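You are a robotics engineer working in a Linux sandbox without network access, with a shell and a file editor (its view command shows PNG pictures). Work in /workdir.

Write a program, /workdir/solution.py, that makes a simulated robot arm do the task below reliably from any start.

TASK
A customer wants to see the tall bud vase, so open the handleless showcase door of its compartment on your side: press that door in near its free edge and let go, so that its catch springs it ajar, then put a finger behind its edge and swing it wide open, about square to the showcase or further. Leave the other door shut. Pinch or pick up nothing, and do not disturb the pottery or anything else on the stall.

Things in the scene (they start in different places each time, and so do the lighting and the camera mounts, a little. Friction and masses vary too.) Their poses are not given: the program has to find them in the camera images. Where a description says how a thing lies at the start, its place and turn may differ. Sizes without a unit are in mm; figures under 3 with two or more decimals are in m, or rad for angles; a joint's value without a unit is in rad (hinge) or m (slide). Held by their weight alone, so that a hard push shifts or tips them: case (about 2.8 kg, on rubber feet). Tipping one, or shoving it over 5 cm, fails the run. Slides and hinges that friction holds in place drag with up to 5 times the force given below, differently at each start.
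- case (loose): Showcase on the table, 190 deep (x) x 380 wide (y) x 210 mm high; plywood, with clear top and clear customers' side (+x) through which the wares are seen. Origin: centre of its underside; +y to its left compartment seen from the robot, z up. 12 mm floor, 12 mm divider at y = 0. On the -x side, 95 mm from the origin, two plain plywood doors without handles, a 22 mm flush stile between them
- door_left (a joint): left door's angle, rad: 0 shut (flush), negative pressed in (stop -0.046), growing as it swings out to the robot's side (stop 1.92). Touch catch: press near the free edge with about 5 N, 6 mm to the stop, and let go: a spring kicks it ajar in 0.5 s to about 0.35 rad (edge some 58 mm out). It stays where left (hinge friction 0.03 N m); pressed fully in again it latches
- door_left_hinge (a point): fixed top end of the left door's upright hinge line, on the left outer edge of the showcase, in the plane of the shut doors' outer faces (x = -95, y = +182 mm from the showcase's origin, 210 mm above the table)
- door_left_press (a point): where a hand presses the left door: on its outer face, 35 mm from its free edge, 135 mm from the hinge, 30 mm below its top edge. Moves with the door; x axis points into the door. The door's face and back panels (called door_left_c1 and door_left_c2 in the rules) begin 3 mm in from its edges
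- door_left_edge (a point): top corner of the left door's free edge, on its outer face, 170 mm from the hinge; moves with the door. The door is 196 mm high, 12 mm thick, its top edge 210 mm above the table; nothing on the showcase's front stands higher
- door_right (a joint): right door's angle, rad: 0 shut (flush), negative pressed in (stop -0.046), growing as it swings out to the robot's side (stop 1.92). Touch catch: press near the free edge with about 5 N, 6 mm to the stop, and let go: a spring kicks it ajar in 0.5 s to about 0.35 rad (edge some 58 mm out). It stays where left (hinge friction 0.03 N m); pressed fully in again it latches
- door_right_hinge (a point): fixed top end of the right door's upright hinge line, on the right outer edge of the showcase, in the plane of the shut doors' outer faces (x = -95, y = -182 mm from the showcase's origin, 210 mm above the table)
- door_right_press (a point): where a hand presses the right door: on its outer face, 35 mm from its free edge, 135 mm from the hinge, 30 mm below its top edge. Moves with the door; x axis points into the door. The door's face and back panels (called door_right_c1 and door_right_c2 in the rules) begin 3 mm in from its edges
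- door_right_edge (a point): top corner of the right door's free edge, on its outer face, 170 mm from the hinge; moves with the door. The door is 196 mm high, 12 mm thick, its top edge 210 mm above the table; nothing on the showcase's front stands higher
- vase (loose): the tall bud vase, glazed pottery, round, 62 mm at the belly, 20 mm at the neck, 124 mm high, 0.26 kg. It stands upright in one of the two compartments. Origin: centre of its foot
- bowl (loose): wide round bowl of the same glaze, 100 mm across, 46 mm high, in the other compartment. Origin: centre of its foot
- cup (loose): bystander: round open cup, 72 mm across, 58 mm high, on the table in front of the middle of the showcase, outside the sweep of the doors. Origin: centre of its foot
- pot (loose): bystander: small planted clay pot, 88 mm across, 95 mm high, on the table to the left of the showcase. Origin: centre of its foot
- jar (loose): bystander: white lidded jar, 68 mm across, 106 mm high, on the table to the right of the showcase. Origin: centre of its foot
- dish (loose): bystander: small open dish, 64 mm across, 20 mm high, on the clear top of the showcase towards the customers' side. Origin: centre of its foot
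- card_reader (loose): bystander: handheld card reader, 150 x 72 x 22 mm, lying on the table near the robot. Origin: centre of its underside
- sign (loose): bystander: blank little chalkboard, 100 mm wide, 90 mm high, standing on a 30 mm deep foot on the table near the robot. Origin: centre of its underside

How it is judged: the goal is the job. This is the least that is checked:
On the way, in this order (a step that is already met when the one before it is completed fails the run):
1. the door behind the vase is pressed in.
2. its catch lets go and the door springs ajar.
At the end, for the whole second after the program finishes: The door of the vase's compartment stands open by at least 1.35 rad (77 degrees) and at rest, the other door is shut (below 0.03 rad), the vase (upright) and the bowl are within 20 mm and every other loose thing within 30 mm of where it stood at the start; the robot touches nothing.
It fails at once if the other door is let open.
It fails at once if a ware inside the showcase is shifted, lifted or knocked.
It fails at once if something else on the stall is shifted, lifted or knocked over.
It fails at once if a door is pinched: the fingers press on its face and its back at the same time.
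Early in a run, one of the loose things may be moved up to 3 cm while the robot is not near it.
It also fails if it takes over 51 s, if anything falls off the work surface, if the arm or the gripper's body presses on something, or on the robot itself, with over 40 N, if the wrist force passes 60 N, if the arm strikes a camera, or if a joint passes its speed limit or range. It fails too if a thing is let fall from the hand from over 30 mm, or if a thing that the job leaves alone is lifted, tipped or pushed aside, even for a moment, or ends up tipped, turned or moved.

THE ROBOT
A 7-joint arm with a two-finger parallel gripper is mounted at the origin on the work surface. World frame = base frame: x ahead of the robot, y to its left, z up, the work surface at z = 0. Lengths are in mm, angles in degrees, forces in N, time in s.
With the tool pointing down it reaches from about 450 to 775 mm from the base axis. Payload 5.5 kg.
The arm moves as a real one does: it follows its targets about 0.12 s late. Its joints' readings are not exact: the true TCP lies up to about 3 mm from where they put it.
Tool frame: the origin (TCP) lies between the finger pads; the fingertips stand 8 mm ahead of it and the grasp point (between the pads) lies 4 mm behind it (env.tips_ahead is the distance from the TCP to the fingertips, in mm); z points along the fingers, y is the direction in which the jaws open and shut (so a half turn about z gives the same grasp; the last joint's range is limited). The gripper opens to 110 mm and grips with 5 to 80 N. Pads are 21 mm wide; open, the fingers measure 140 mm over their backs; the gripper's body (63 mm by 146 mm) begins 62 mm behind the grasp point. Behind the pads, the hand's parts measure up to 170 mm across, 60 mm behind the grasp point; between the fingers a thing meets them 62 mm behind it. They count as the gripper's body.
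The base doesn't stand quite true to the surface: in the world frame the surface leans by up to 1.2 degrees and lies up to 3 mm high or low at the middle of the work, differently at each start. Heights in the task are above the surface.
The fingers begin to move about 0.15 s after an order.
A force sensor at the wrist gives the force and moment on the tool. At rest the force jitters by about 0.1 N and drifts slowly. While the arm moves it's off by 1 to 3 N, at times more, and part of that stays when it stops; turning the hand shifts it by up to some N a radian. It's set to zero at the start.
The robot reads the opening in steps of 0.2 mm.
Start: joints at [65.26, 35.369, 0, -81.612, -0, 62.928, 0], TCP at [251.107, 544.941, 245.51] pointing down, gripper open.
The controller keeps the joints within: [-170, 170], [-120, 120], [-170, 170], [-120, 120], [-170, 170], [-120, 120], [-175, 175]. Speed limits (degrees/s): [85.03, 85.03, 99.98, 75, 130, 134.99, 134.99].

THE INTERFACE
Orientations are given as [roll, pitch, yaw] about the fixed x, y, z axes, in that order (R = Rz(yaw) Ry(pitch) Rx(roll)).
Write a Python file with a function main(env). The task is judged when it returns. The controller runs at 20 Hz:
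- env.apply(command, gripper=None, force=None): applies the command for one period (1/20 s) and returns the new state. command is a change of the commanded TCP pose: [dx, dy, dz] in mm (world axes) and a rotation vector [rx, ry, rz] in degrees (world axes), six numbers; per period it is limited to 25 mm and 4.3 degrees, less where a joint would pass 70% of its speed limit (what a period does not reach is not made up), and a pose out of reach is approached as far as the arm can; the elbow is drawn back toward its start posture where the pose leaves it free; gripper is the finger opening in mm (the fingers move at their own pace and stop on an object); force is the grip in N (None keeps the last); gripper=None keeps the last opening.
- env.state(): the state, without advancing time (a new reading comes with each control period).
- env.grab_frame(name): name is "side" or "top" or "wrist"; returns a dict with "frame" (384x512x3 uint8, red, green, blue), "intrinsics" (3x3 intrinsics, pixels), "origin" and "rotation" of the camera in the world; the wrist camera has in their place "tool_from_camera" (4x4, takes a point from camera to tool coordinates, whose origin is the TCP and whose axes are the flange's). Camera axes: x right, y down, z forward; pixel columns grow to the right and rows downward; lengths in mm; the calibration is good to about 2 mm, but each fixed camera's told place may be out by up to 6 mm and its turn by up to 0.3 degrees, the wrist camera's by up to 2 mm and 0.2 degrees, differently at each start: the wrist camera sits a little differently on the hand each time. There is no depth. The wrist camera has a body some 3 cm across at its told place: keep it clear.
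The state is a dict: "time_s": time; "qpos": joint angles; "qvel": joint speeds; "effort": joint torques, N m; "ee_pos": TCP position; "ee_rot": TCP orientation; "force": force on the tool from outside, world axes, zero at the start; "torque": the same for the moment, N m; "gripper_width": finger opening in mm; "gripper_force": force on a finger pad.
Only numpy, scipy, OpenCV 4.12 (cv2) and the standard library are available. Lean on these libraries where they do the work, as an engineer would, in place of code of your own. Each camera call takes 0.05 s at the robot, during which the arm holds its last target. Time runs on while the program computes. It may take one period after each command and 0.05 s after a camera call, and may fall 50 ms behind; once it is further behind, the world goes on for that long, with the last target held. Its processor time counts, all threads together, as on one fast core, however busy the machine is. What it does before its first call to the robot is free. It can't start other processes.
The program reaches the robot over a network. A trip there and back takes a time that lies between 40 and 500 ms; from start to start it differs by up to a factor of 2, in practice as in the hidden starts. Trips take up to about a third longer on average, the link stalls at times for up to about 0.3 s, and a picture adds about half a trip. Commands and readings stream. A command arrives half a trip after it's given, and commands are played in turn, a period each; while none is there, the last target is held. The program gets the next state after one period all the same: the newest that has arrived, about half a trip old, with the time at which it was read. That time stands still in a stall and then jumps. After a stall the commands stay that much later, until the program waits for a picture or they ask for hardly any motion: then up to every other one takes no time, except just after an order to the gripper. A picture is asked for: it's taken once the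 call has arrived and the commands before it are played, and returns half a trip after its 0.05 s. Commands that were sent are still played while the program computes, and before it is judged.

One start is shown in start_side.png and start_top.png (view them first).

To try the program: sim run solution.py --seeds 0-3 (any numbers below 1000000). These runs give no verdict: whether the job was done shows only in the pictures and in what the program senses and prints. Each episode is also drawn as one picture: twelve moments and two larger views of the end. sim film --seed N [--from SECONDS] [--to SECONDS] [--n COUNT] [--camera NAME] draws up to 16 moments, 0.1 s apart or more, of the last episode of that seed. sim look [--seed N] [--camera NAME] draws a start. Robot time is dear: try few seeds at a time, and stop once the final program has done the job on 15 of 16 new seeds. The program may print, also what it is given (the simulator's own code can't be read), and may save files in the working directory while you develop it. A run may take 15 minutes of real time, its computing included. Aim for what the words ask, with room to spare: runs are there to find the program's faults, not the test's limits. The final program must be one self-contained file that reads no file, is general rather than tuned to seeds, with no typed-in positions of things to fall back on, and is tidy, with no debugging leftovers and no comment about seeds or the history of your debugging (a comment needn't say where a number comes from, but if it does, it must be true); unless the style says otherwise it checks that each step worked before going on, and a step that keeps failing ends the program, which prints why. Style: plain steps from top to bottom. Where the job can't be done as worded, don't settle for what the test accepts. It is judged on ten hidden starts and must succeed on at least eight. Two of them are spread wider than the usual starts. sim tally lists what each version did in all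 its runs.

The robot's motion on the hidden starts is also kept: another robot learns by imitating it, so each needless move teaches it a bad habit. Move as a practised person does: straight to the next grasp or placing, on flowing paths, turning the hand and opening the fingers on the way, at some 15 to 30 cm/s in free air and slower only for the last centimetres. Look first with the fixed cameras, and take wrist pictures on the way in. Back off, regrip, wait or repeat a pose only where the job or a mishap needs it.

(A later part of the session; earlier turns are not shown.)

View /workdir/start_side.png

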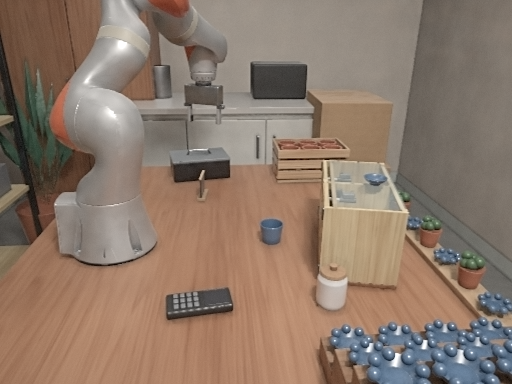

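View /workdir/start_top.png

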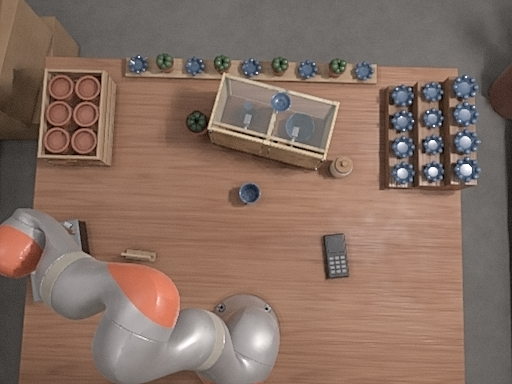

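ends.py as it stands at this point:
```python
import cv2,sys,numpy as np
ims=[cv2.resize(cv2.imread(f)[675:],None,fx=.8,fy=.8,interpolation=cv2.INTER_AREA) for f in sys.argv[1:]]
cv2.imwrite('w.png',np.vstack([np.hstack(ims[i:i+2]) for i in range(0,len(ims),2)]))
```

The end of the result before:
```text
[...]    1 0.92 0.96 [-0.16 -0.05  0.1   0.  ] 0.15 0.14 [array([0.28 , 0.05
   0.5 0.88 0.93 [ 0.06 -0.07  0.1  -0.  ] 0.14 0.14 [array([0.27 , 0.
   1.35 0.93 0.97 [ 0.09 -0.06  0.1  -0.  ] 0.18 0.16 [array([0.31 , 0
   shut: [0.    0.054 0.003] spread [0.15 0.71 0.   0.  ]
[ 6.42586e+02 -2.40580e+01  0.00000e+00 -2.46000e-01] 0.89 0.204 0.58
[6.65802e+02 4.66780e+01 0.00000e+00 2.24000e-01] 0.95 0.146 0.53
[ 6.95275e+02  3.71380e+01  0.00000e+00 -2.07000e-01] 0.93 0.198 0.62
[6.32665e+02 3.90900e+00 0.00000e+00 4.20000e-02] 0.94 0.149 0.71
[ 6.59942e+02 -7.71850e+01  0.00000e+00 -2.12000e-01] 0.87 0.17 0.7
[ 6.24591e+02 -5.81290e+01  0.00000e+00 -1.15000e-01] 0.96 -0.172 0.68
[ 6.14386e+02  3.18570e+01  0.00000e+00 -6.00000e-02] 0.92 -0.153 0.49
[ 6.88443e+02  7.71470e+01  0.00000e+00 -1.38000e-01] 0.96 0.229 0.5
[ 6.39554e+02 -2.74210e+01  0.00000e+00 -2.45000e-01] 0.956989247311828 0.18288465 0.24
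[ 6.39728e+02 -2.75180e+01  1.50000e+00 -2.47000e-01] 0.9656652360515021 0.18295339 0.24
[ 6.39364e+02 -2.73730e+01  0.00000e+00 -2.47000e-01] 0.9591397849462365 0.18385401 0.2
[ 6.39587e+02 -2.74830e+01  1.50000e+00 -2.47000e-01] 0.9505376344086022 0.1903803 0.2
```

```bash
cd /workdir; sim run solution.py --seeds 200-207 | grep -vE "printed|drawn"; sim tally | tail -1
```

```text
seed 200: ran (11.66 s, 0.38 s of it while the program computed)
  peaks (forces smoothed over 0.04 s; joint_speed as a share of its limit): {'wrist_N': 8.58, 'joint_speed': 0.33}
    the vase is behind the left door
    after the press the door stands at 0.27 rad
    after the swing the door stands at 1.65 rad
    done: the door is open
seed 201: ran (12.36 s, 0.34 s of it while the program computed)
  peaks (forces smoothed over 0.04 s; joint_speed as a share of its limit): {'wrist_N': 10.04, 'joint_speed': 0.37}
    the vase is behind the left door
    after the press the door stands at 0.29 rad
    after the swing the door stands at 1.65 rad
    done: the door is open
seed 202: ran (13.03 s, 0.28 s of it while the program computed)
  peaks (forces smoothed over 0.04 s; joint_speed as a share of its limit): {'wrist_N': 9.79, 'joint_speed': 0.45}
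    the vase is behind the right door
    after the press the door stands at 0.32 rad
    after the swing the door stands at 1.66 rad
    done: the door is open
seed 203: ran (12.52 s, 0.33 s of it while the program computed)
  peaks (forces smoothed over 0.04 s; joint_speed as a share of its limit): {'wrist_N': 7.06, 'joint_speed': 0.35}
    the vase is behind the left door
    after the press the door stands at 0.31 rad
    after the swing the door stands at 1.65 rad
    done: the door is open
seed 204: ran (11.62 s, 0.28 s of it while the program computed)
  peaks (forces smoothed over 0.04 s; joint_speed as a share of its limit): {'wrist_N': 8.37, 'joint_speed': 0.34}
    the vase is behind the left door
    after the press the door stands at 0.31 rad
    after the swing the door stands at 1.66 rad
    done: the door is open
seed 205: ran (12.6 s, 0.34 s of it while the program computed)
  peaks (forces smoothed over 0.04 s; joint_speed as a share of its limit): {'wrist_N': 7.4, 'joint_speed': 0.4}
    the vase is behind the left door
    after the press the door stands at 0.31 rad
    after the swing the door stands at 1.67 rad
    done: the door is open
seed 206: ran (12.82 s, 0.3 s of it while the program computed)
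  peaks (forces smoothed over 0.04 s; joint_speed as a share of its limit): {'wrist_N': 9.08, 'joint_speed': 0.41}
    the vase is behind the right door
    after the press the door stands at 0.26 rad
    after the swing the door stands at 1.66 rad
    done: the door is open
seed 207: ran (12.67 s, 0.28 s of it while the program computed)
  peaks (forces smoothed over 0.04 s; joint_speed as a share of its limit): {'wrist_N': 8.71, 'joint_speed': 0.4}
    the vase is behind the right door
    after the press the door stands at 0.31 rad
    after the swing the door stands at 1.66 rad
    done: the door is open
8 run
version 7, solution.py as it stands: 8 runs, on seeds 200-207; peak wrist force 10 N, highest fall 0 mm, largest shift of a thing to be left alone 0 mm
```

```bash
cd /workdir; python3 ends.py pics/film_*_20[0-7].png; cp w.png w1.png; sim run solution.py --seeds 208-215 | grep -vE "printed|drawn"; sim tally | tail -1; python3 ends.py pics/film_*_20[89].png pics/film_*_21[0-5].png
```

View /workdir/w1.png

View /workdir/w.png

```bash
cd /workdir; cat solution.py
```

```text
seed 208: ran (12.69 s, 0.46 s of it while the program computed)
  peaks (forces smoothed over 0.04 s; joint_speed as a share of its limit): {'wrist_N': 7.45, 'joint_speed': 0.37}
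    the vase is behind the right door
    after the press the door stands at 0.30 rad
    after the swing the door stands at 1.68 rad
    done: the door is open
seed 209: ran (12.66 s, 0.28 s of it while the program computed)
  peaks (forces smoothed over 0.04 s; joint_speed as a share of its limit): {'wrist_N': 7.54, 'joint_speed': 0.39}
    the vase is behind the right door
    after the press the door stands at 0.32 rad
    after the swing the door stands at 1.67 rad
    done: the door is open
seed 210: ran (12.48 s, 0.26 s of it while the program computed)
  peaks (forces smoothed over 0.04 s; joint_speed as a share of its limit): {'wrist_N': 9.76, 'joint_speed': 0.38}
    the vase is behind the right door
    after the press the door stands at 0.30 rad
    after the swing the door stands at 1.68 rad
    done: the door is open
seed 211: ran (12.94 s, 0.2 s of it while the program computed)
  peaks (forces smoothed over 0.04 s; joint_speed as a share of its limit): {'wrist_N': 7.53, 'joint_speed': 0.39}
    the vase is behind the left door
    after the press the door stands at 0.30 rad
    after the swing the door stands at 1.66 rad
    done: the door is open
seed 212: ran (12.67 s, 0.23 s of it while the program computed)
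  peaks (forces smoothed over 0.04 s; joint_speed as a share of its limit): {'wrist_N': 7.53, 'joint_speed': 0.37}
    the vase is behind the right door
    after the press the door stands at 0.28 rad
    after the swing the door stands at 1.64 rad
    done: the door is open
seed 213: ran (12.04 s, 0.4 s of it while the program computed)
  peaks (forces smoothed over 0.04 s; joint_speed as a share of its limit): {'wrist_N': 7.55, 'joint_speed': 0.37}
    the vase is behind the left door
    after the press the door stands at 0.30 rad
    after the swing the door stands at 1.65 rad
    done: the door is open
seed 214: ran (12.86 s, 0.34 s of it while the program computed)
  peaks (forces smoothed over 0.04 s; joint_speed as a share of its limit): {'wrist_N': 7.32, 'joint_speed': 0.39}
    the vase is behind the right door
    after the press the door stands at 0.27 rad
    after the swing the door stands at 1.66 rad
    done: the door is open
seed 215: ran (12.39 s, 0.31 s of it while the program computed)
  peaks (forces smoothed over 0.04 s; joint_speed as a share of its limit): {'wrist_N': 7.25, 'joint_speed': 0.37}
    the vase is behind the left door
    after the press the door stands at 0.32 rad
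    after the swing the door stands at 1.66 rad
    done: the door is open
8 run
version 7, solution.py as it stands: 16 runs, on seeds 200-215; peak wrist force 10 N, highest fall 0 mm, largest shift of a thing to be left alone 0 mm
```

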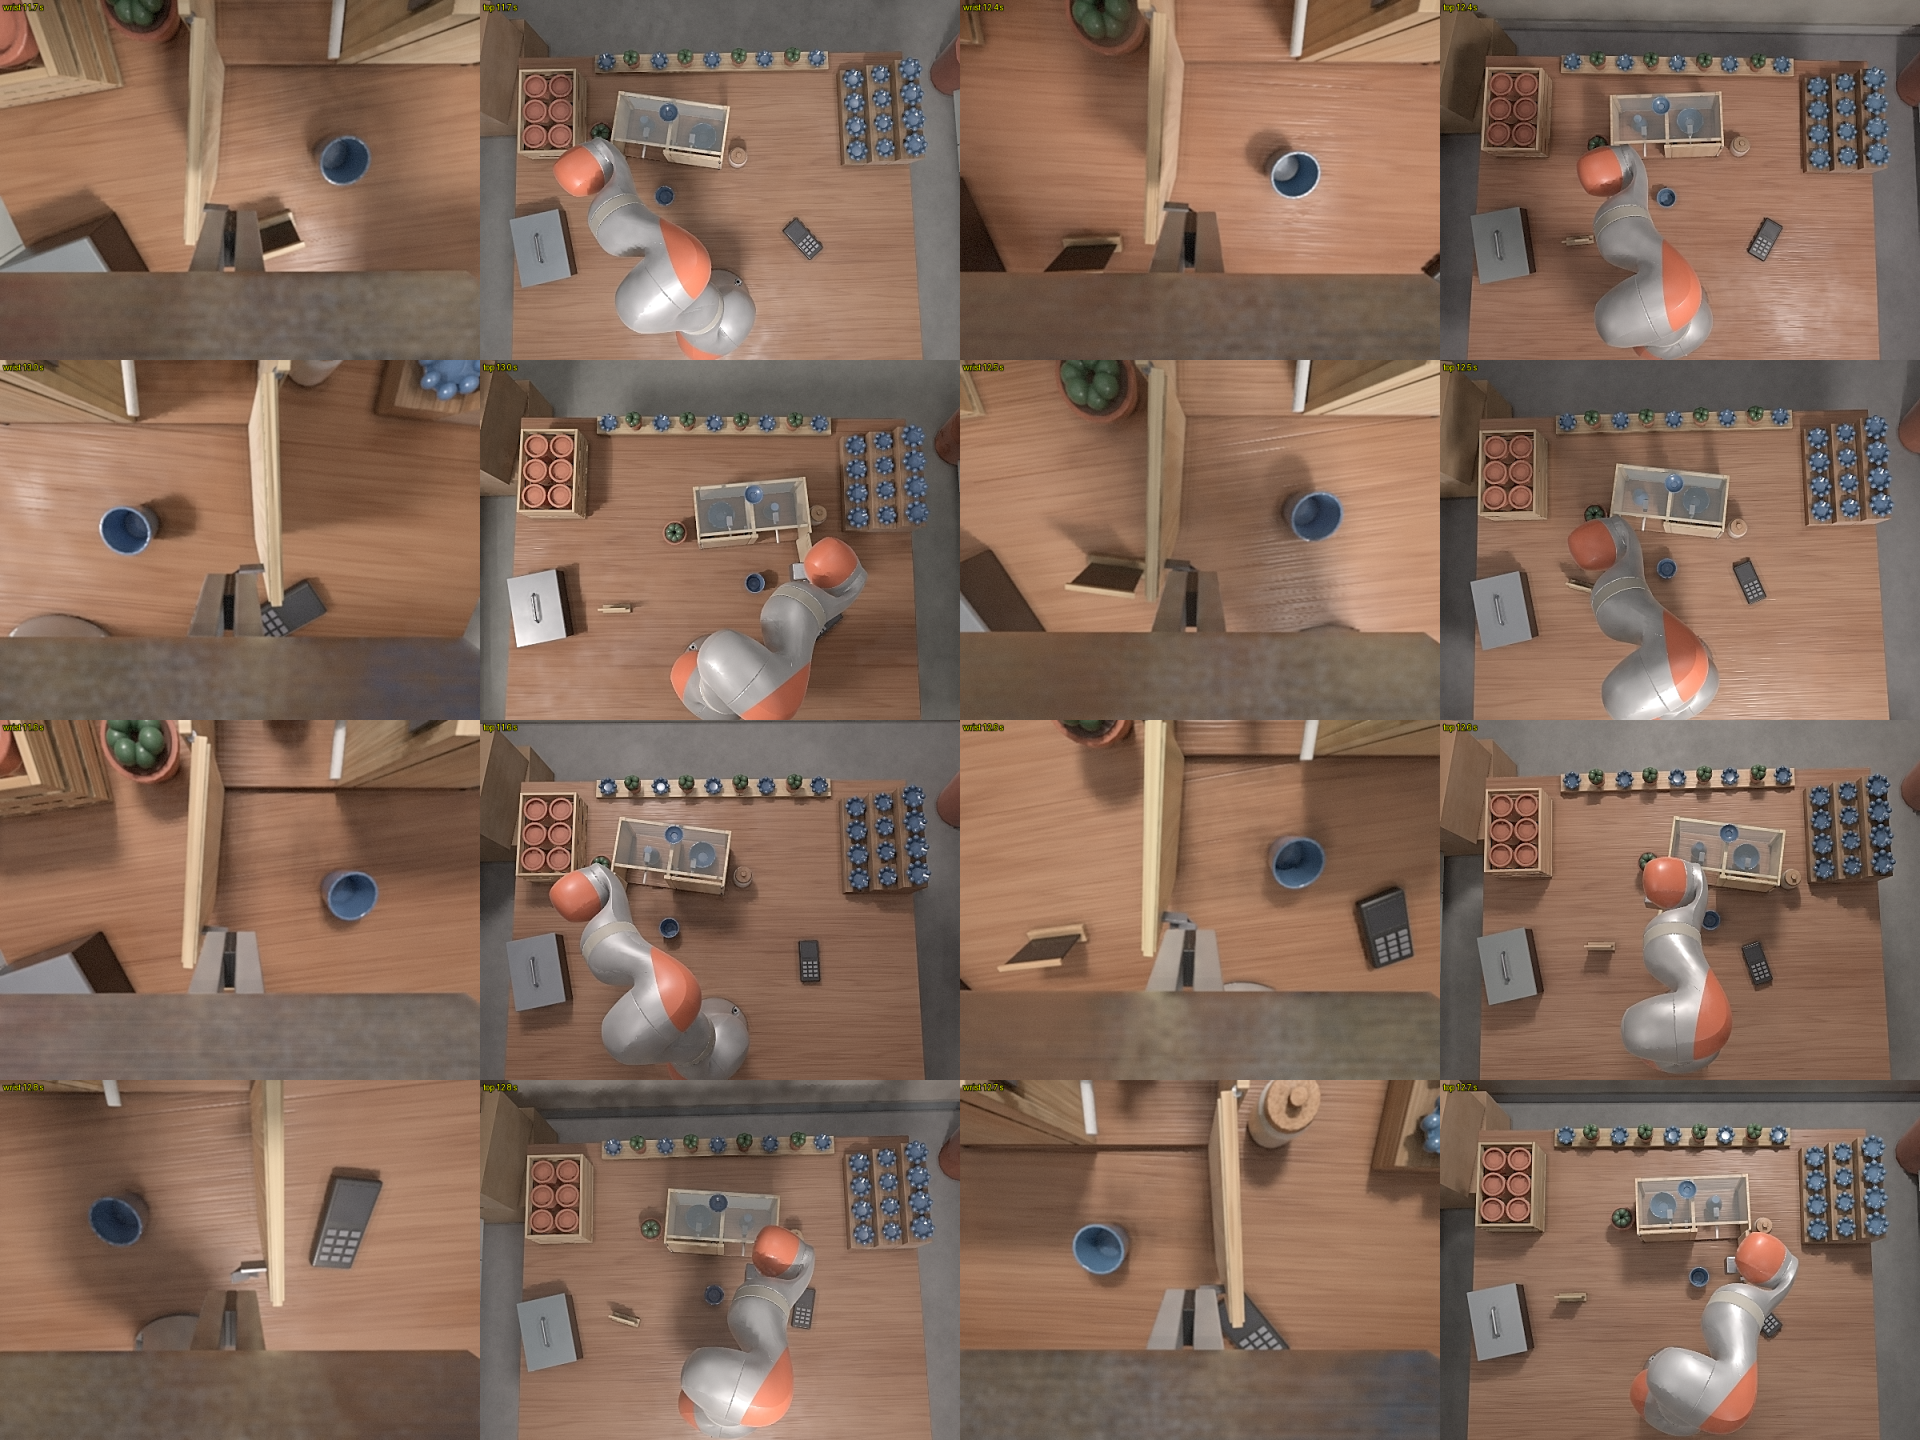

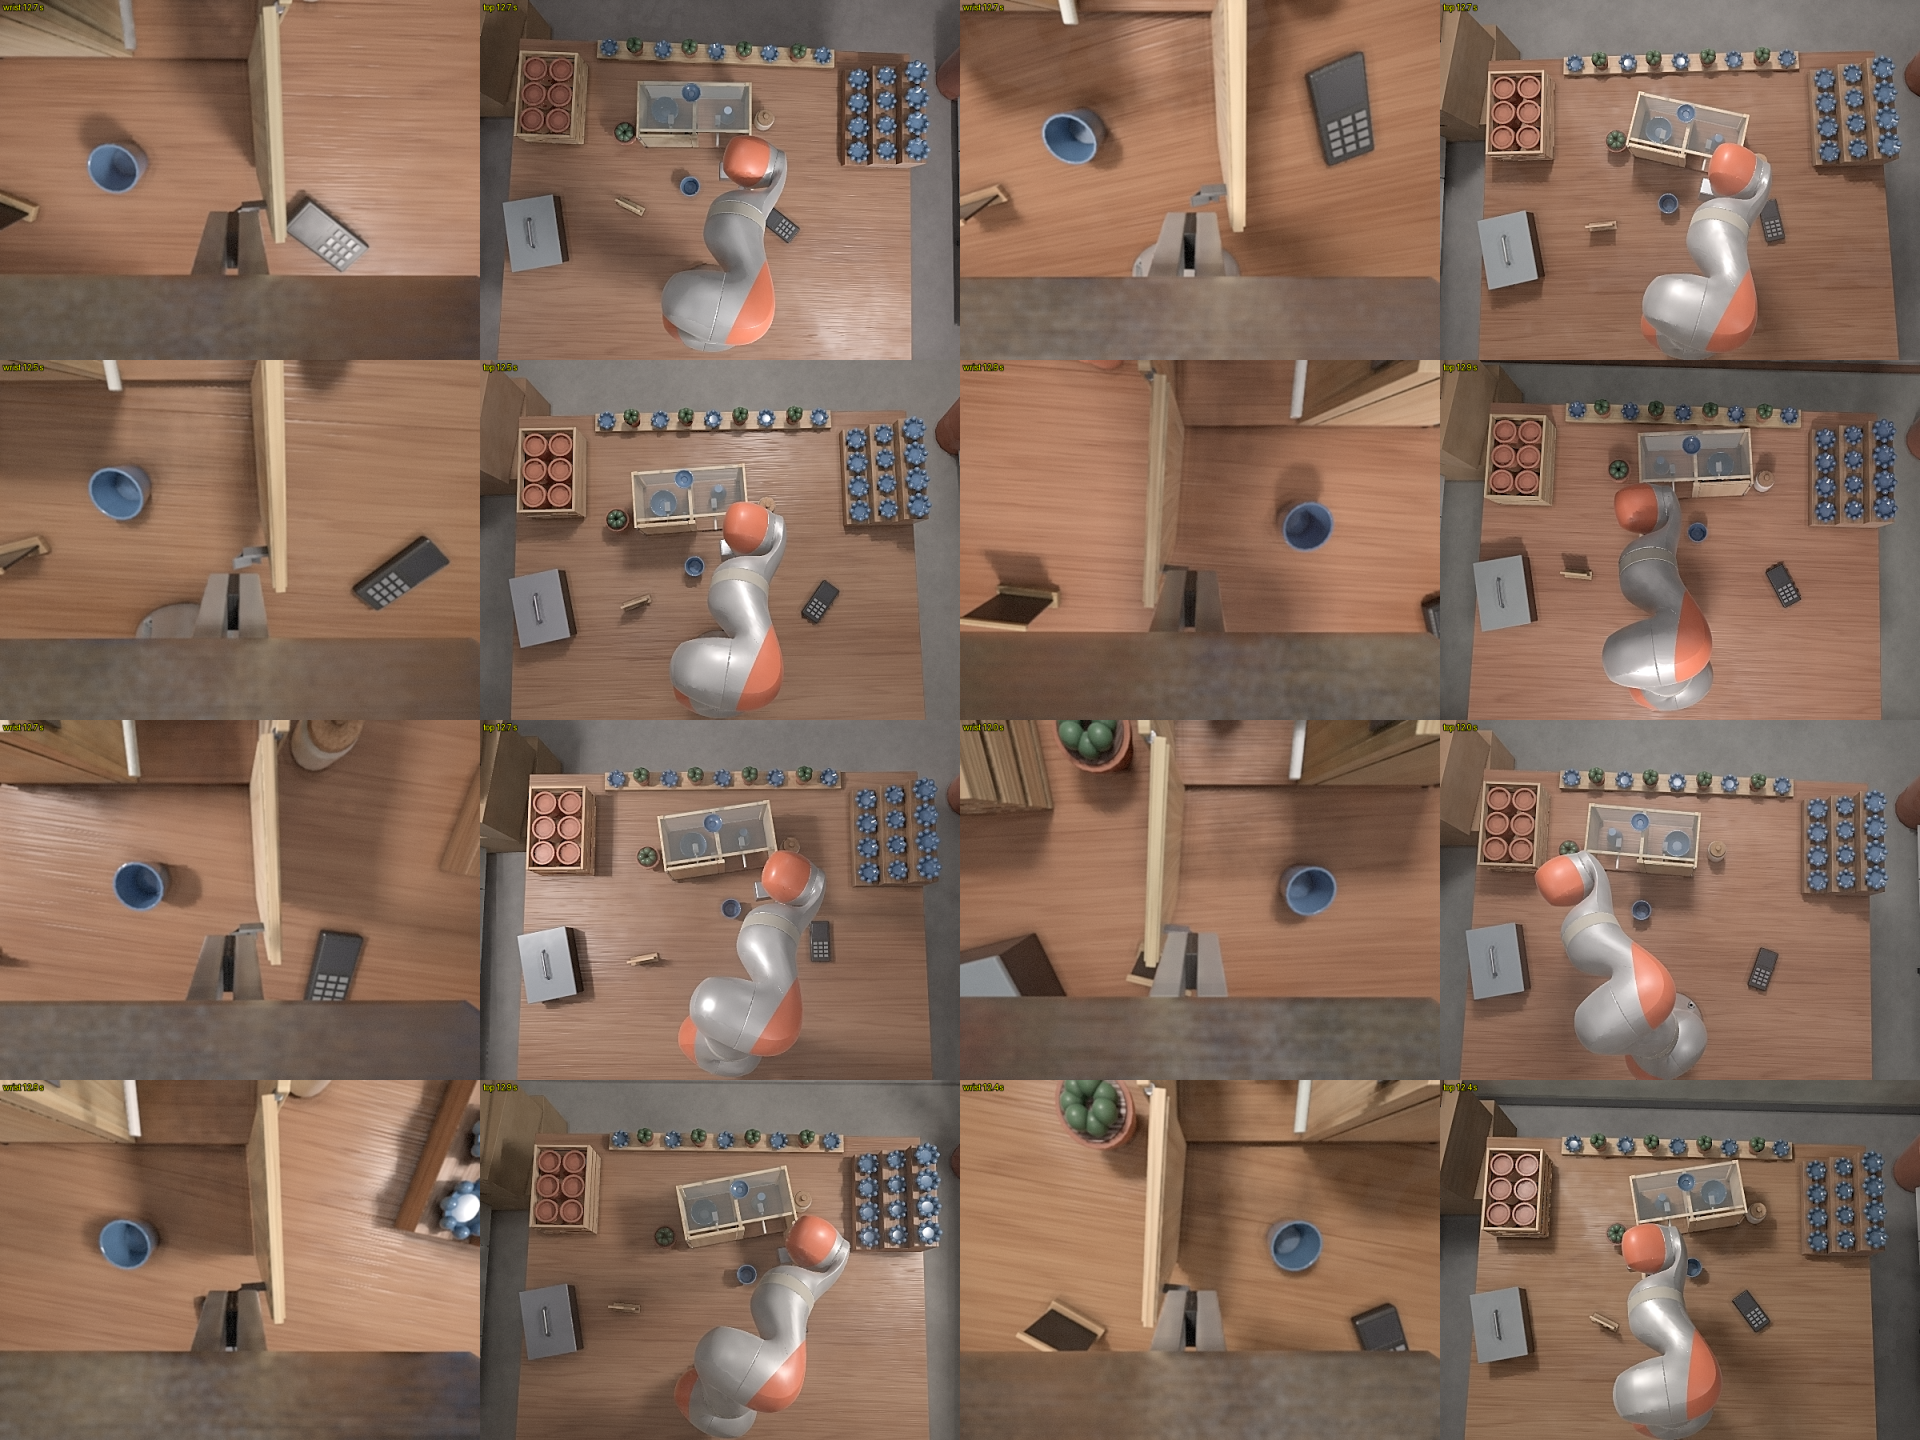

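```text
"""Open the touch-catch door of the showcase compartment that holds the bud vase.

The shut fingers, pointing down, serve as one finger: they press the door, let it spring
ajar, drop in behind its edge and swing it open. Units: mm, rad, N, s.
Showcase coordinates: x away from the robot, y to the left, z up from its underside.
"side" is +1 for the left door and -1 for the right one.
"""
from typing import NamedTuple

import cv2
import numpy as np
from scipy.interpolate import BPoly
from scipy.optimize import minimize
from scipy.spatial.transform import Rotation

# Showcase
TOP = 210.0
FRONT = -95.0
HINGE_Y = 182.0
DOOR_THICKNESS = 12.0
RAIL_FRONT = -74.0            # the lid's front rail, behind the doors
PRESS_Y, PRESS_Z = 47.0, 180.0
PRESS_TRAVEL = 6.4            # from first touch to the door's stop, with the arm's give
BOWL_RIM_Z = 46.0
# Light plywood strips seen from above: (x from, x to, y from, y to)
STRIPS = [(-74, -63, -178, 178),                            # front rail
          (-95, -84, 13, 180), (-95, -84, -180, -13),       # shut doors
          (-62, 83, -6, 6),                                 # divider
          (-95, 95, 182, 190), (-95, 95, -190, -182),       # end panels
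          (84, 95, -182, 182)]                              # back rail

# Robot
PERIOD = 0.05
FINGER_X, FINGER_Y = 10.5, 15.0   # half sizes of the shut fingers
HAND_LENGTH = 275.0               # wrist joint to TCP
WRIST_RADIUS = 435.0              # the wrist is kept this far from the base axis
SEARCH_CENTRE, SEARCH_REACH = 612.0, 300.0   # the arm's working area ahead of the base

# Plan (heights are those of the fingertips)
LOOK_Z = 265.0
CLEAR_Z = 240.0
HOOK_Z = 191.0                # above the catch's plunger and hook
HOOK_Y = 53.0                 # and between them
SWING_RADIUS = 128.0
STANDOFF = 13.0               # the slow approach starts this far from the door's face
FEEL_RANGE = 8.0              # the face is felt for within this of where it was seen
FEEL_SPEED, CREEP_SPEED = 12.0, 1.5
SHUT, AJAR, OPEN_ENOUGH, OPEN_GOAL = 0.06, 0.18, 1.50, 1.66
TOUCH_FORCE, PRESS_LIMIT, CRASH_FORCE = 2.0, 12.0, 30.0
STOP_RISE = 2.0               # force above the catch's own that shows the door is at its stop
TRIES = 3


class Failure(Exception):
    """A step did not work and the program cannot go on."""


class Case(NamedTuple):
    """Pose of the showcase in the world."""
    x: float
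    y: float
    z: float
    yaw: float

    @property
    def rotation(self):
        return Rotation.from_euler("z", self.yaw)

    def world(self, points):
        return np.asarray(points, float) @ self.rotation.as_matrix().T + self[:3]


def door_axes(side, angle):
    """Unit vectors along a door from its hinge, and from its face to its back."""
    s, c = np.sin(angle), np.cos(angle)
    return np.array([-s, -side * c, 0.0]), np.array([c, -side * s, 0.0])


def grid(xs, ys, z):
    return np.stack(np.broadcast_arrays(xs[:, None], ys[None, :], z), axis=-1)


# ---------------------------------------------------------------- vision

class View:
    """A calibrated picture, as log colours that can be read at world points."""

    def __init__(self, shot, rotation, origin):
        self.image = np.log(shot["frame"].astype(np.float32) + 10)
        self.projection = np.asarray(shot["intrinsics"]) @ rotation.T
        self.origin = np.asarray(origin)

    def pixels(self, points):
        p = (points - self.origin) @ self.projection.T
        return (p[..., :2] / p[..., 2:]).astype(np.float32)

    def colours(self, points):
        """Colours at a 2-D array of points; NaN where a point is not seen."""
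        return cv2.remap(self.image, self.pixels(points), None, cv2.INTER_LINEAR,
                         borderValue=(np.nan,) * 3)

    def hide(self, points):
        """Blank the outline of these points."""
        outline = cv2.convexHull(self.pixels(points).astype(np.int32))
        cv2.fillConvexPoly(self.image, outline, (np.nan,) * 3)


def yellowness(colours):
    """High on plywood and low on the table or glass, in light and shade alike."""
    return colours[..., 1] - (colours[..., 0] + colours[..., 2]) / 2


def top_view(env):
    shot = env.grab_frame("top")
    rotation = Rotation.from_euler("xyz", shot["rotation"], degrees=True)
    return View(shot, rotation.as_matrix(), shot["origin"])


def wrist_view(env):
    """A wrist picture with the shut fingers and the gripper's body blanked."""
    shot = env.grab_frame("wrist")
    state = env.state()
    tool = Rotation.from_euler("xyz", state["ee_rot"], degrees=True).as_matrix()
    tcp, mount = np.asarray(state["ee_pos"]), np.asarray(shot["tool_from_camera"])
    view = View(shot, tool @ mount[:3, :3], tcp + tool @ mount[:3, 3])
    for half_x, half_y, ends in ((13, 19, (-66, 10)), (26, 90, (-100, -66))):
        box = [(x, y, z) for x in (-half_x, half_x) for y in (-half_y, half_y) for z in ends]
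        view.hide(tcp + np.array(box) @ tool.T)
    return view


def search_case(view, guess, reach, turns, cell):
    """Match the pattern of light strips within reach of a guess, at the given turns."""
    xs, ys = np.arange(-110, 111, cell), np.arange(-205, 206, cell)
    pattern = np.zeros((len(xs), len(ys)), np.float32)
    for x0, x1, y0, y1 in STRIPS:
        pattern[np.outer((x0 <= xs) & (xs <= x1), (y0 <= ys) & (ys <= y1))] = 1
    pattern -= cv2.GaussianBlur(pattern, (0, 0), 9 / cell)
    area = grid(np.arange(-110 - reach, 111 + reach, cell),
                np.arange(-205 - reach, 206 + reach, cell), TOP)
    kernel = np.ones((int(10 / cell) * 2 + 1,) * 2, np.uint8)
    found = []
    for turn in turns:
        turned = guess._replace(yaw=guess.yaw + turn)
        green = view.colours(turned.world(area))[..., 1]
        ridges = cv2.morphologyEx(np.nan_to_num(green, nan=6.0), cv2.MORPH_TOPHAT, kernel)
        ridges = np.where(np.isnan(green), 0, np.minimum(ridges, 0.35))
        _, score, _, (col, row) = cv2.minMaxLoc(cv2.matchTemplate(ridges, pattern, cv2.TM_CCORR))
        centre = turned.world([row * cell - reach, col * cell - reach, 0])
        found.append((score, Case(*centre, turned.yaw)))
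    return max(found)[1]


def refine_case(view, guess, blur):
    """Fit the strips' edges. Returns the pose and the share of seen edge that fits."""
    edges, inward = [], []
    for x0, x1, y0, y1 in STRIPS:
        if x1 - x0 < y1 - y0:
            points = grid(np.array([x0, x1]), np.arange(y0 + 4, y1 - 3, 4), TOP)
            across = np.array([1.0, 0, 0])
        else:
            points = grid(np.arange(x0 + 4, x1 - 3, 2), np.array([y0, y1]), TOP).swapaxes(0, 1)
            across = np.array([0, 1.0, 0])
        for line, sign in zip(points, (1, -1)):
            edges.append(line)
            inward.append(np.tile(sign * across, (len(line), 1)))
    edges, inward = np.vstack(edges), np.vstack(inward)
    probes = np.stack([edges + blur * inward, edges - blur * inward])
    sight = guess.world([FRONT, 0, TOP]) - view.origin

    def moved(step):
        """Height changes go along the line of sight, so the stile stays put in the picture."""
        shift = guess.rotation.apply([*step[:2], 0]) + step[2] * sight / sight[2]
        return Case(*(guess[:3] + shift), guess.yaw + 0.005 * step[3])

    def contrast(step, points):
        colours = view.colours(moved(step).world(points))
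        inside, outside = colours[..., 1] + 3 * yellowness(colours)
        return inside - outside

    def cost(step, points):
        return -np.nansum(np.tanh(contrast(step, points) / 0.5)) + 0.05 * step[2] ** 2

    # The spacing of divider and end panels gives the height; the rails then give depth and turn.
    panels = probes[:, inward[:, 1] != 0]
    shifts = [np.array([0, y, z, 0.0]) for y in range(-7, 8) for z in np.arange(-9, 10, 1.5)]
    shift = min(shifts, key=lambda step: cost(step, panels))
    options = {"initial_simplex": [[0, 0], [2, 0], [0, 2]], "xatol": 0.1, "fatol": 0.3}
    depth, turn = minimize(lambda p: cost(shift + [p[0], 0, 0, p[1]], probes), [0, 0],
                           method="Nelder-Mead", options=options).x
    step = shift + [depth, 0, 0, turn]
    fit = contrast(step, probes)
    return moved(step), np.sum(fit > 0.05) / max(np.sum(np.isfinite(fit)), 100)


def bowl_evidence(view, case):
    """How much better a bowl-sized ring of blue glaze fits the left compartment than the right."""
    around = np.linspace(0, 2 * np.pi, 32, endpoint=False)
    circle = np.stack([np.cos(around), np.sin(around), np.zeros_like(around)], axis=-1)
    ring = np.vstack([radius * circle for radius in (36, 43)])
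    best = []
    for side in (1, -1):
        centres = grid(np.arange(-35, 36, 5), side * np.arange(55, 136, 5), BOWL_RIM_Z)
        colours = view.colours(case.world(centres.reshape(-1, 1, 3) + ring))
        blueness = np.nan_to_num(colours[..., 2] - colours[..., 0], nan=-1.0)
        best.append(np.percentile(blueness, 35, axis=1).max())
    return best[0] - best[1] if min(best) > -1 else 0.0


def door_angle(view, case, side):
    """The angle at which a line from the hinge has plywood behind it and table before it."""
    hinge = np.array([FRONT, side * HINGE_Y, TOP])
    radii = np.arange(25, 165, 3.0)[None, :, None]
    offsets = np.array([-7, -5, -3, 3, 5, 7])[:, None, None]   # from the door's face
    angles = np.arange(-0.05, 1.95, 0.01)
    scores = np.zeros(len(angles))
    for i, angle in enumerate(angles):
        along, back = door_axes(side, angle)
        hue = yellowness(view.colours(case.world(hinge + radii * along + offsets * back)))
        rise = hue[3:].mean(axis=0) - hue[:3].mean(axis=0)
        if np.sum(np.isfinite(rise)) >= 10:
            scores[i] = np.nanmedian(rise)
    if scores.max() < 0.015:
        raise Failure("the door's top edge cannot be made out in the wrist picture")
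    return angles[scores.argmax()]


# ---------------------------------------------------------------- motion

def curve(*controls):
    """Points of the Bezier curve with these control points."""
    return BPoly(np.array(controls, float)[:, None, :], [0, 1])(np.linspace(0, 1, 60))


class Arm:
    """Moves the shut fingers; positions are those of the fingertips, in the world."""

    def __init__(self, env):
        self.env = env
        state = env.state()
        self.tcp = np.array(state["ee_pos"], float)
        self.rotation = Rotation.from_euler("xyz", state["ee_rot"], degrees=True)
        self.tip = self.tip_of(state)
        self.yaw = np.radians(state["ee_rot"][2] % 360 - 180)
        self.opening = 0.0

    def tip_of(self, state):
        tool = Rotation.from_euler("xyz", state["ee_rot"], degrees=True)
        return state["ee_pos"] + tool.apply([0, 0, self.env.tips_ahead])

    def step(self, tip, yaw):
        """One period. Near the base the hand leans just enough to spare the elbow's range."""
        too_close = 15 * np.logaddexp(0, (WRIST_RADIUS - np.hypot(*tip[:2])) / 15)
        lean = np.arcsin(too_close / HAND_LENGTH)
        rotation = Rotation.from_euler("yz", [np.pi + lean, yaw])
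        tcp = tip - rotation.apply([0, 0, self.env.tips_ahead])
        turn = (rotation * self.rotation.inv()).as_rotvec(degrees=True)
        state = self.env.apply(np.r_[tcp - self.tcp, turn], gripper=self.opening, force=20)
        self.tcp, self.rotation, self.tip, self.yaw = tcp, rotation, tip, yaw
        self.opening = None
        if np.linalg.norm(state["force"]) > CRASH_FORCE:
            raise Failure("the hand ran into something")
        return state

    def settle(self):
        """Let the arm catch up with its target."""
        for _ in range(3):
            self.step(self.tip, self.yaw)

    def follow(self, path, speed, yaw):
        """Run along a path, easing in and out, and turn to yaw on the way."""
        path = np.vstack([self.tip, path])
        run = np.r_[0, np.cumsum(np.linalg.norm(np.diff(path, axis=0), axis=1))]
        ease = np.hanning(max(11, speed // 16))[1:-1]
        pace = np.convolve(np.ones(int(run[-1] / speed / PERIOD) + 1), ease)
        start_yaw = self.yaw
        for done in np.cumsum(pace) / pace.sum():
            tip = np.array([np.interp(done * run[-1], run, axis) for axis in path.T])
            self.step(tip, start_yaw + done * (yaw - start_yaw))


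# ---------------------------------------------------------------- steps

def find_case(view):
    """The showcase's rough pose, from the top camera."""
    area = Case(SEARCH_CENTRE, 0.0, 0.0, 0.0)
    case = search_case(view, area, SEARCH_REACH, np.radians(np.arange(-40, 41, 2.5)), 3.0)
    case, fit = refine_case(view, case, 3.0)
    if fit < 0.6:
        raise Failure(f"the showcase is not found in the top picture (fit {fit:.2f})")
    return case._replace(z=0.0)


def measure_case(env, case):
    """The showcase's exact pose from the wrist camera, and the picture it came from."""
    for _ in range(TRIES):
        view = wrist_view(env)
        rough = search_case(view, case, 50.0, np.radians(np.arange(-8, 9, 1)), 2.0)
        exact, fit = refine_case(view, rough, 1.5)
        if fit > 0.6:
            return exact, view
    raise Failure(f"the showcase is not found in the wrist picture (fit {fit:.2f})")


def press_door(arm, case, side, travel):
    """Come down before the door, feel for its face and push it in by travel."""
    face = np.array([FRONT - FINGER_X, side * PRESS_Y, PRESS_Z])
    before = face - [2 * STANDOFF, 0, 0]
    above = np.r_[before[:2], CLEAR_Z + 15]
    descent = case.world([above, above, before, face - [STANDOFF, 0, 0]])
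    arm.follow(curve(arm.tip, *descent), 160, case.yaw)
    face, inward = case.world(face), case.rotation.apply([1.0, 0, 0])
    depth = free = -STANDOFF          # the target, and the last reading without contact
    touched = None                    # the first reading with contact
    rest, pushes = [], []
    for _ in range(int(8 / PERIOD)):
        # Readings come late, so full speed is kept only as far as the stop cannot be.
        # Where a stall has hidden the moment of contact, the rest is done at a creep.
        safe = free + travel + 0.3
        goal = safe if touched is None else max(safe, touched + travel - 0.3)
        if touched is not None and depth >= goal:
            arm.settle()
            return
        if depth < safe:
            depth = min(depth + FEEL_SPEED * PERIOD, safe)
        elif depth < goal:
            depth = min(depth + CREEP_SPEED * PERIOD, goal)
        state = arm.step(face + depth * inward, case.yaw)
        seen, push = (arm.tip_of(state) - face) @ inward, -state["force"] @ inward
        if seen < -FEEL_RANGE or not rest:
            rest.append(push)
        push -= np.median(rest[-3:])
        if push < TOUCH_FORCE:
            free, touched, pushes = seen, None, []
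        else:
            touched = seen if touched is None else touched
            pushes.append(push)
            if seen > free + travel / 2 and push > np.median(pushes) + STOP_RISE:
                return
        if push > PRESS_LIMIT:
            return
        if free > FEEL_RANGE:
            break
    raise Failure("the finger did not feel the door where it was seen")


def let_go(arm, case, side):
    """Draw back ahead of the springing door and loop up over it, to above the gap."""
    loop = [(FRONT - 90, side * PRESS_Y, PRESS_Z), (FRONT - 85, side * HOOK_Y, CLEAR_Z + 8),
            (FRONT - 3, side * HOOK_Y, CLEAR_Z)]
    arm.follow(curve(arm.tip, *case.world(loop)), 160, case.yaw)


def behind_door(side, angle, gap=0.0):
    """Where the fingertips are when they stand a gap behind the door at this angle."""
    along, back = door_axes(side, angle)
    standoff = DOOR_THICKNESS + np.abs(back) @ [FINGER_X, FINGER_Y, 0] + gap
    return np.array([FRONT, side * HINGE_Y, HOOK_Z]) + SWING_RADIUS * along + standoff * back


def swing_door(arm, case, side, angle):
    """Drop in behind the door's edge, carry it round its hinge and lift out clear of it."""
    up = np.array([0, 0, CLEAR_Z - HOOK_Z])
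    room = behind_door(side, angle)[0] + FINGER_X
    entry = behind_door(side, angle, gap=min(12.0, (RAIL_FRONT - room) / 2))
    arc = case.world([behind_door(side, a) for a in np.linspace(angle + 0.05, OPEN_GOAL, 60)])
    drop = curve(arm.tip, *case.world([entry + up / 2, entry, entry]), arc[0])
    arm.follow(np.vstack([drop, arc]), 130, case.yaw)
    away = behind_door(side, OPEN_GOAL, gap=12.0)
    arm.follow(curve(arm.tip, *case.world([away, away + 1.3 * up])), 160, case.yaw)


def open_showcase(env):
    arm = Arm(env)

    # 1. Find the showcase from above; the vase is in the compartment without the bowl.
    view = top_view(env)
    case = find_case(view)
    bowl_left = bowl_evidence(view, case)
    side = -1 if bowl_left > 0 else 1

    # 2. Go to above that door, shutting the fingers on the way, and look from close by.
    lookout = case.world([FRONT - 30, side * PRESS_Y, LOOK_Z])
    arm.follow(curve(arm.tip, np.r_[(arm.tip + lookout)[:2] / 2, LOOK_Z], lookout), 270, case.yaw)
    arm.settle()
    case, view = measure_case(env, case)
    bowl_left += bowl_evidence(view, case)
    if abs(bowl_left) < 0.02:
        raise Failure("the vase cannot be told from the bowl")
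    side = -1 if bowl_left > 0 else 1
    print(f"the vase is behind the {'left' if side > 0 else 'right'} door")

    # 3. Press the door and let go; see that it has sprung ajar.
    for attempt in range(TRIES):
        press_door(arm, case, side, PRESS_TRAVEL + 0.7 * attempt)
        let_go(arm, case, side)
        angle = door_angle(wrist_view(env), case, side)
        print(f"after the press the door stands at {angle:.2f} rad")
        if angle > SHUT:
            break
    else:
        raise Failure("the catch does not let the door spring ajar")

    # 4. Swing it open from behind; see that it stands wide open.
    for attempt in range(TRIES):
        if angle < AJAR:
            raise Failure("there is no room for a finger behind the door")
        if attempt:
            over_gap = behind_door(side, angle, gap=12.0) + [0, 0, CLEAR_Z - HOOK_Z]
            arm.follow(case.world([over_gap]), 160, case.yaw)
        swing_door(arm, case, side, angle)
        angle = door_angle(wrist_view(env), case, side)
        print(f"after the swing the door stands at {angle:.2f} rad")
        if angle > OPEN_ENOUGH:
            return
    raise Failure("the door does not stay wide open")


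def main(env):
    try:
        open_showcase(env)
    except Failure as failure:
        print(f"stopped: {failure}")
    else:
        print("done: the door is open")
```

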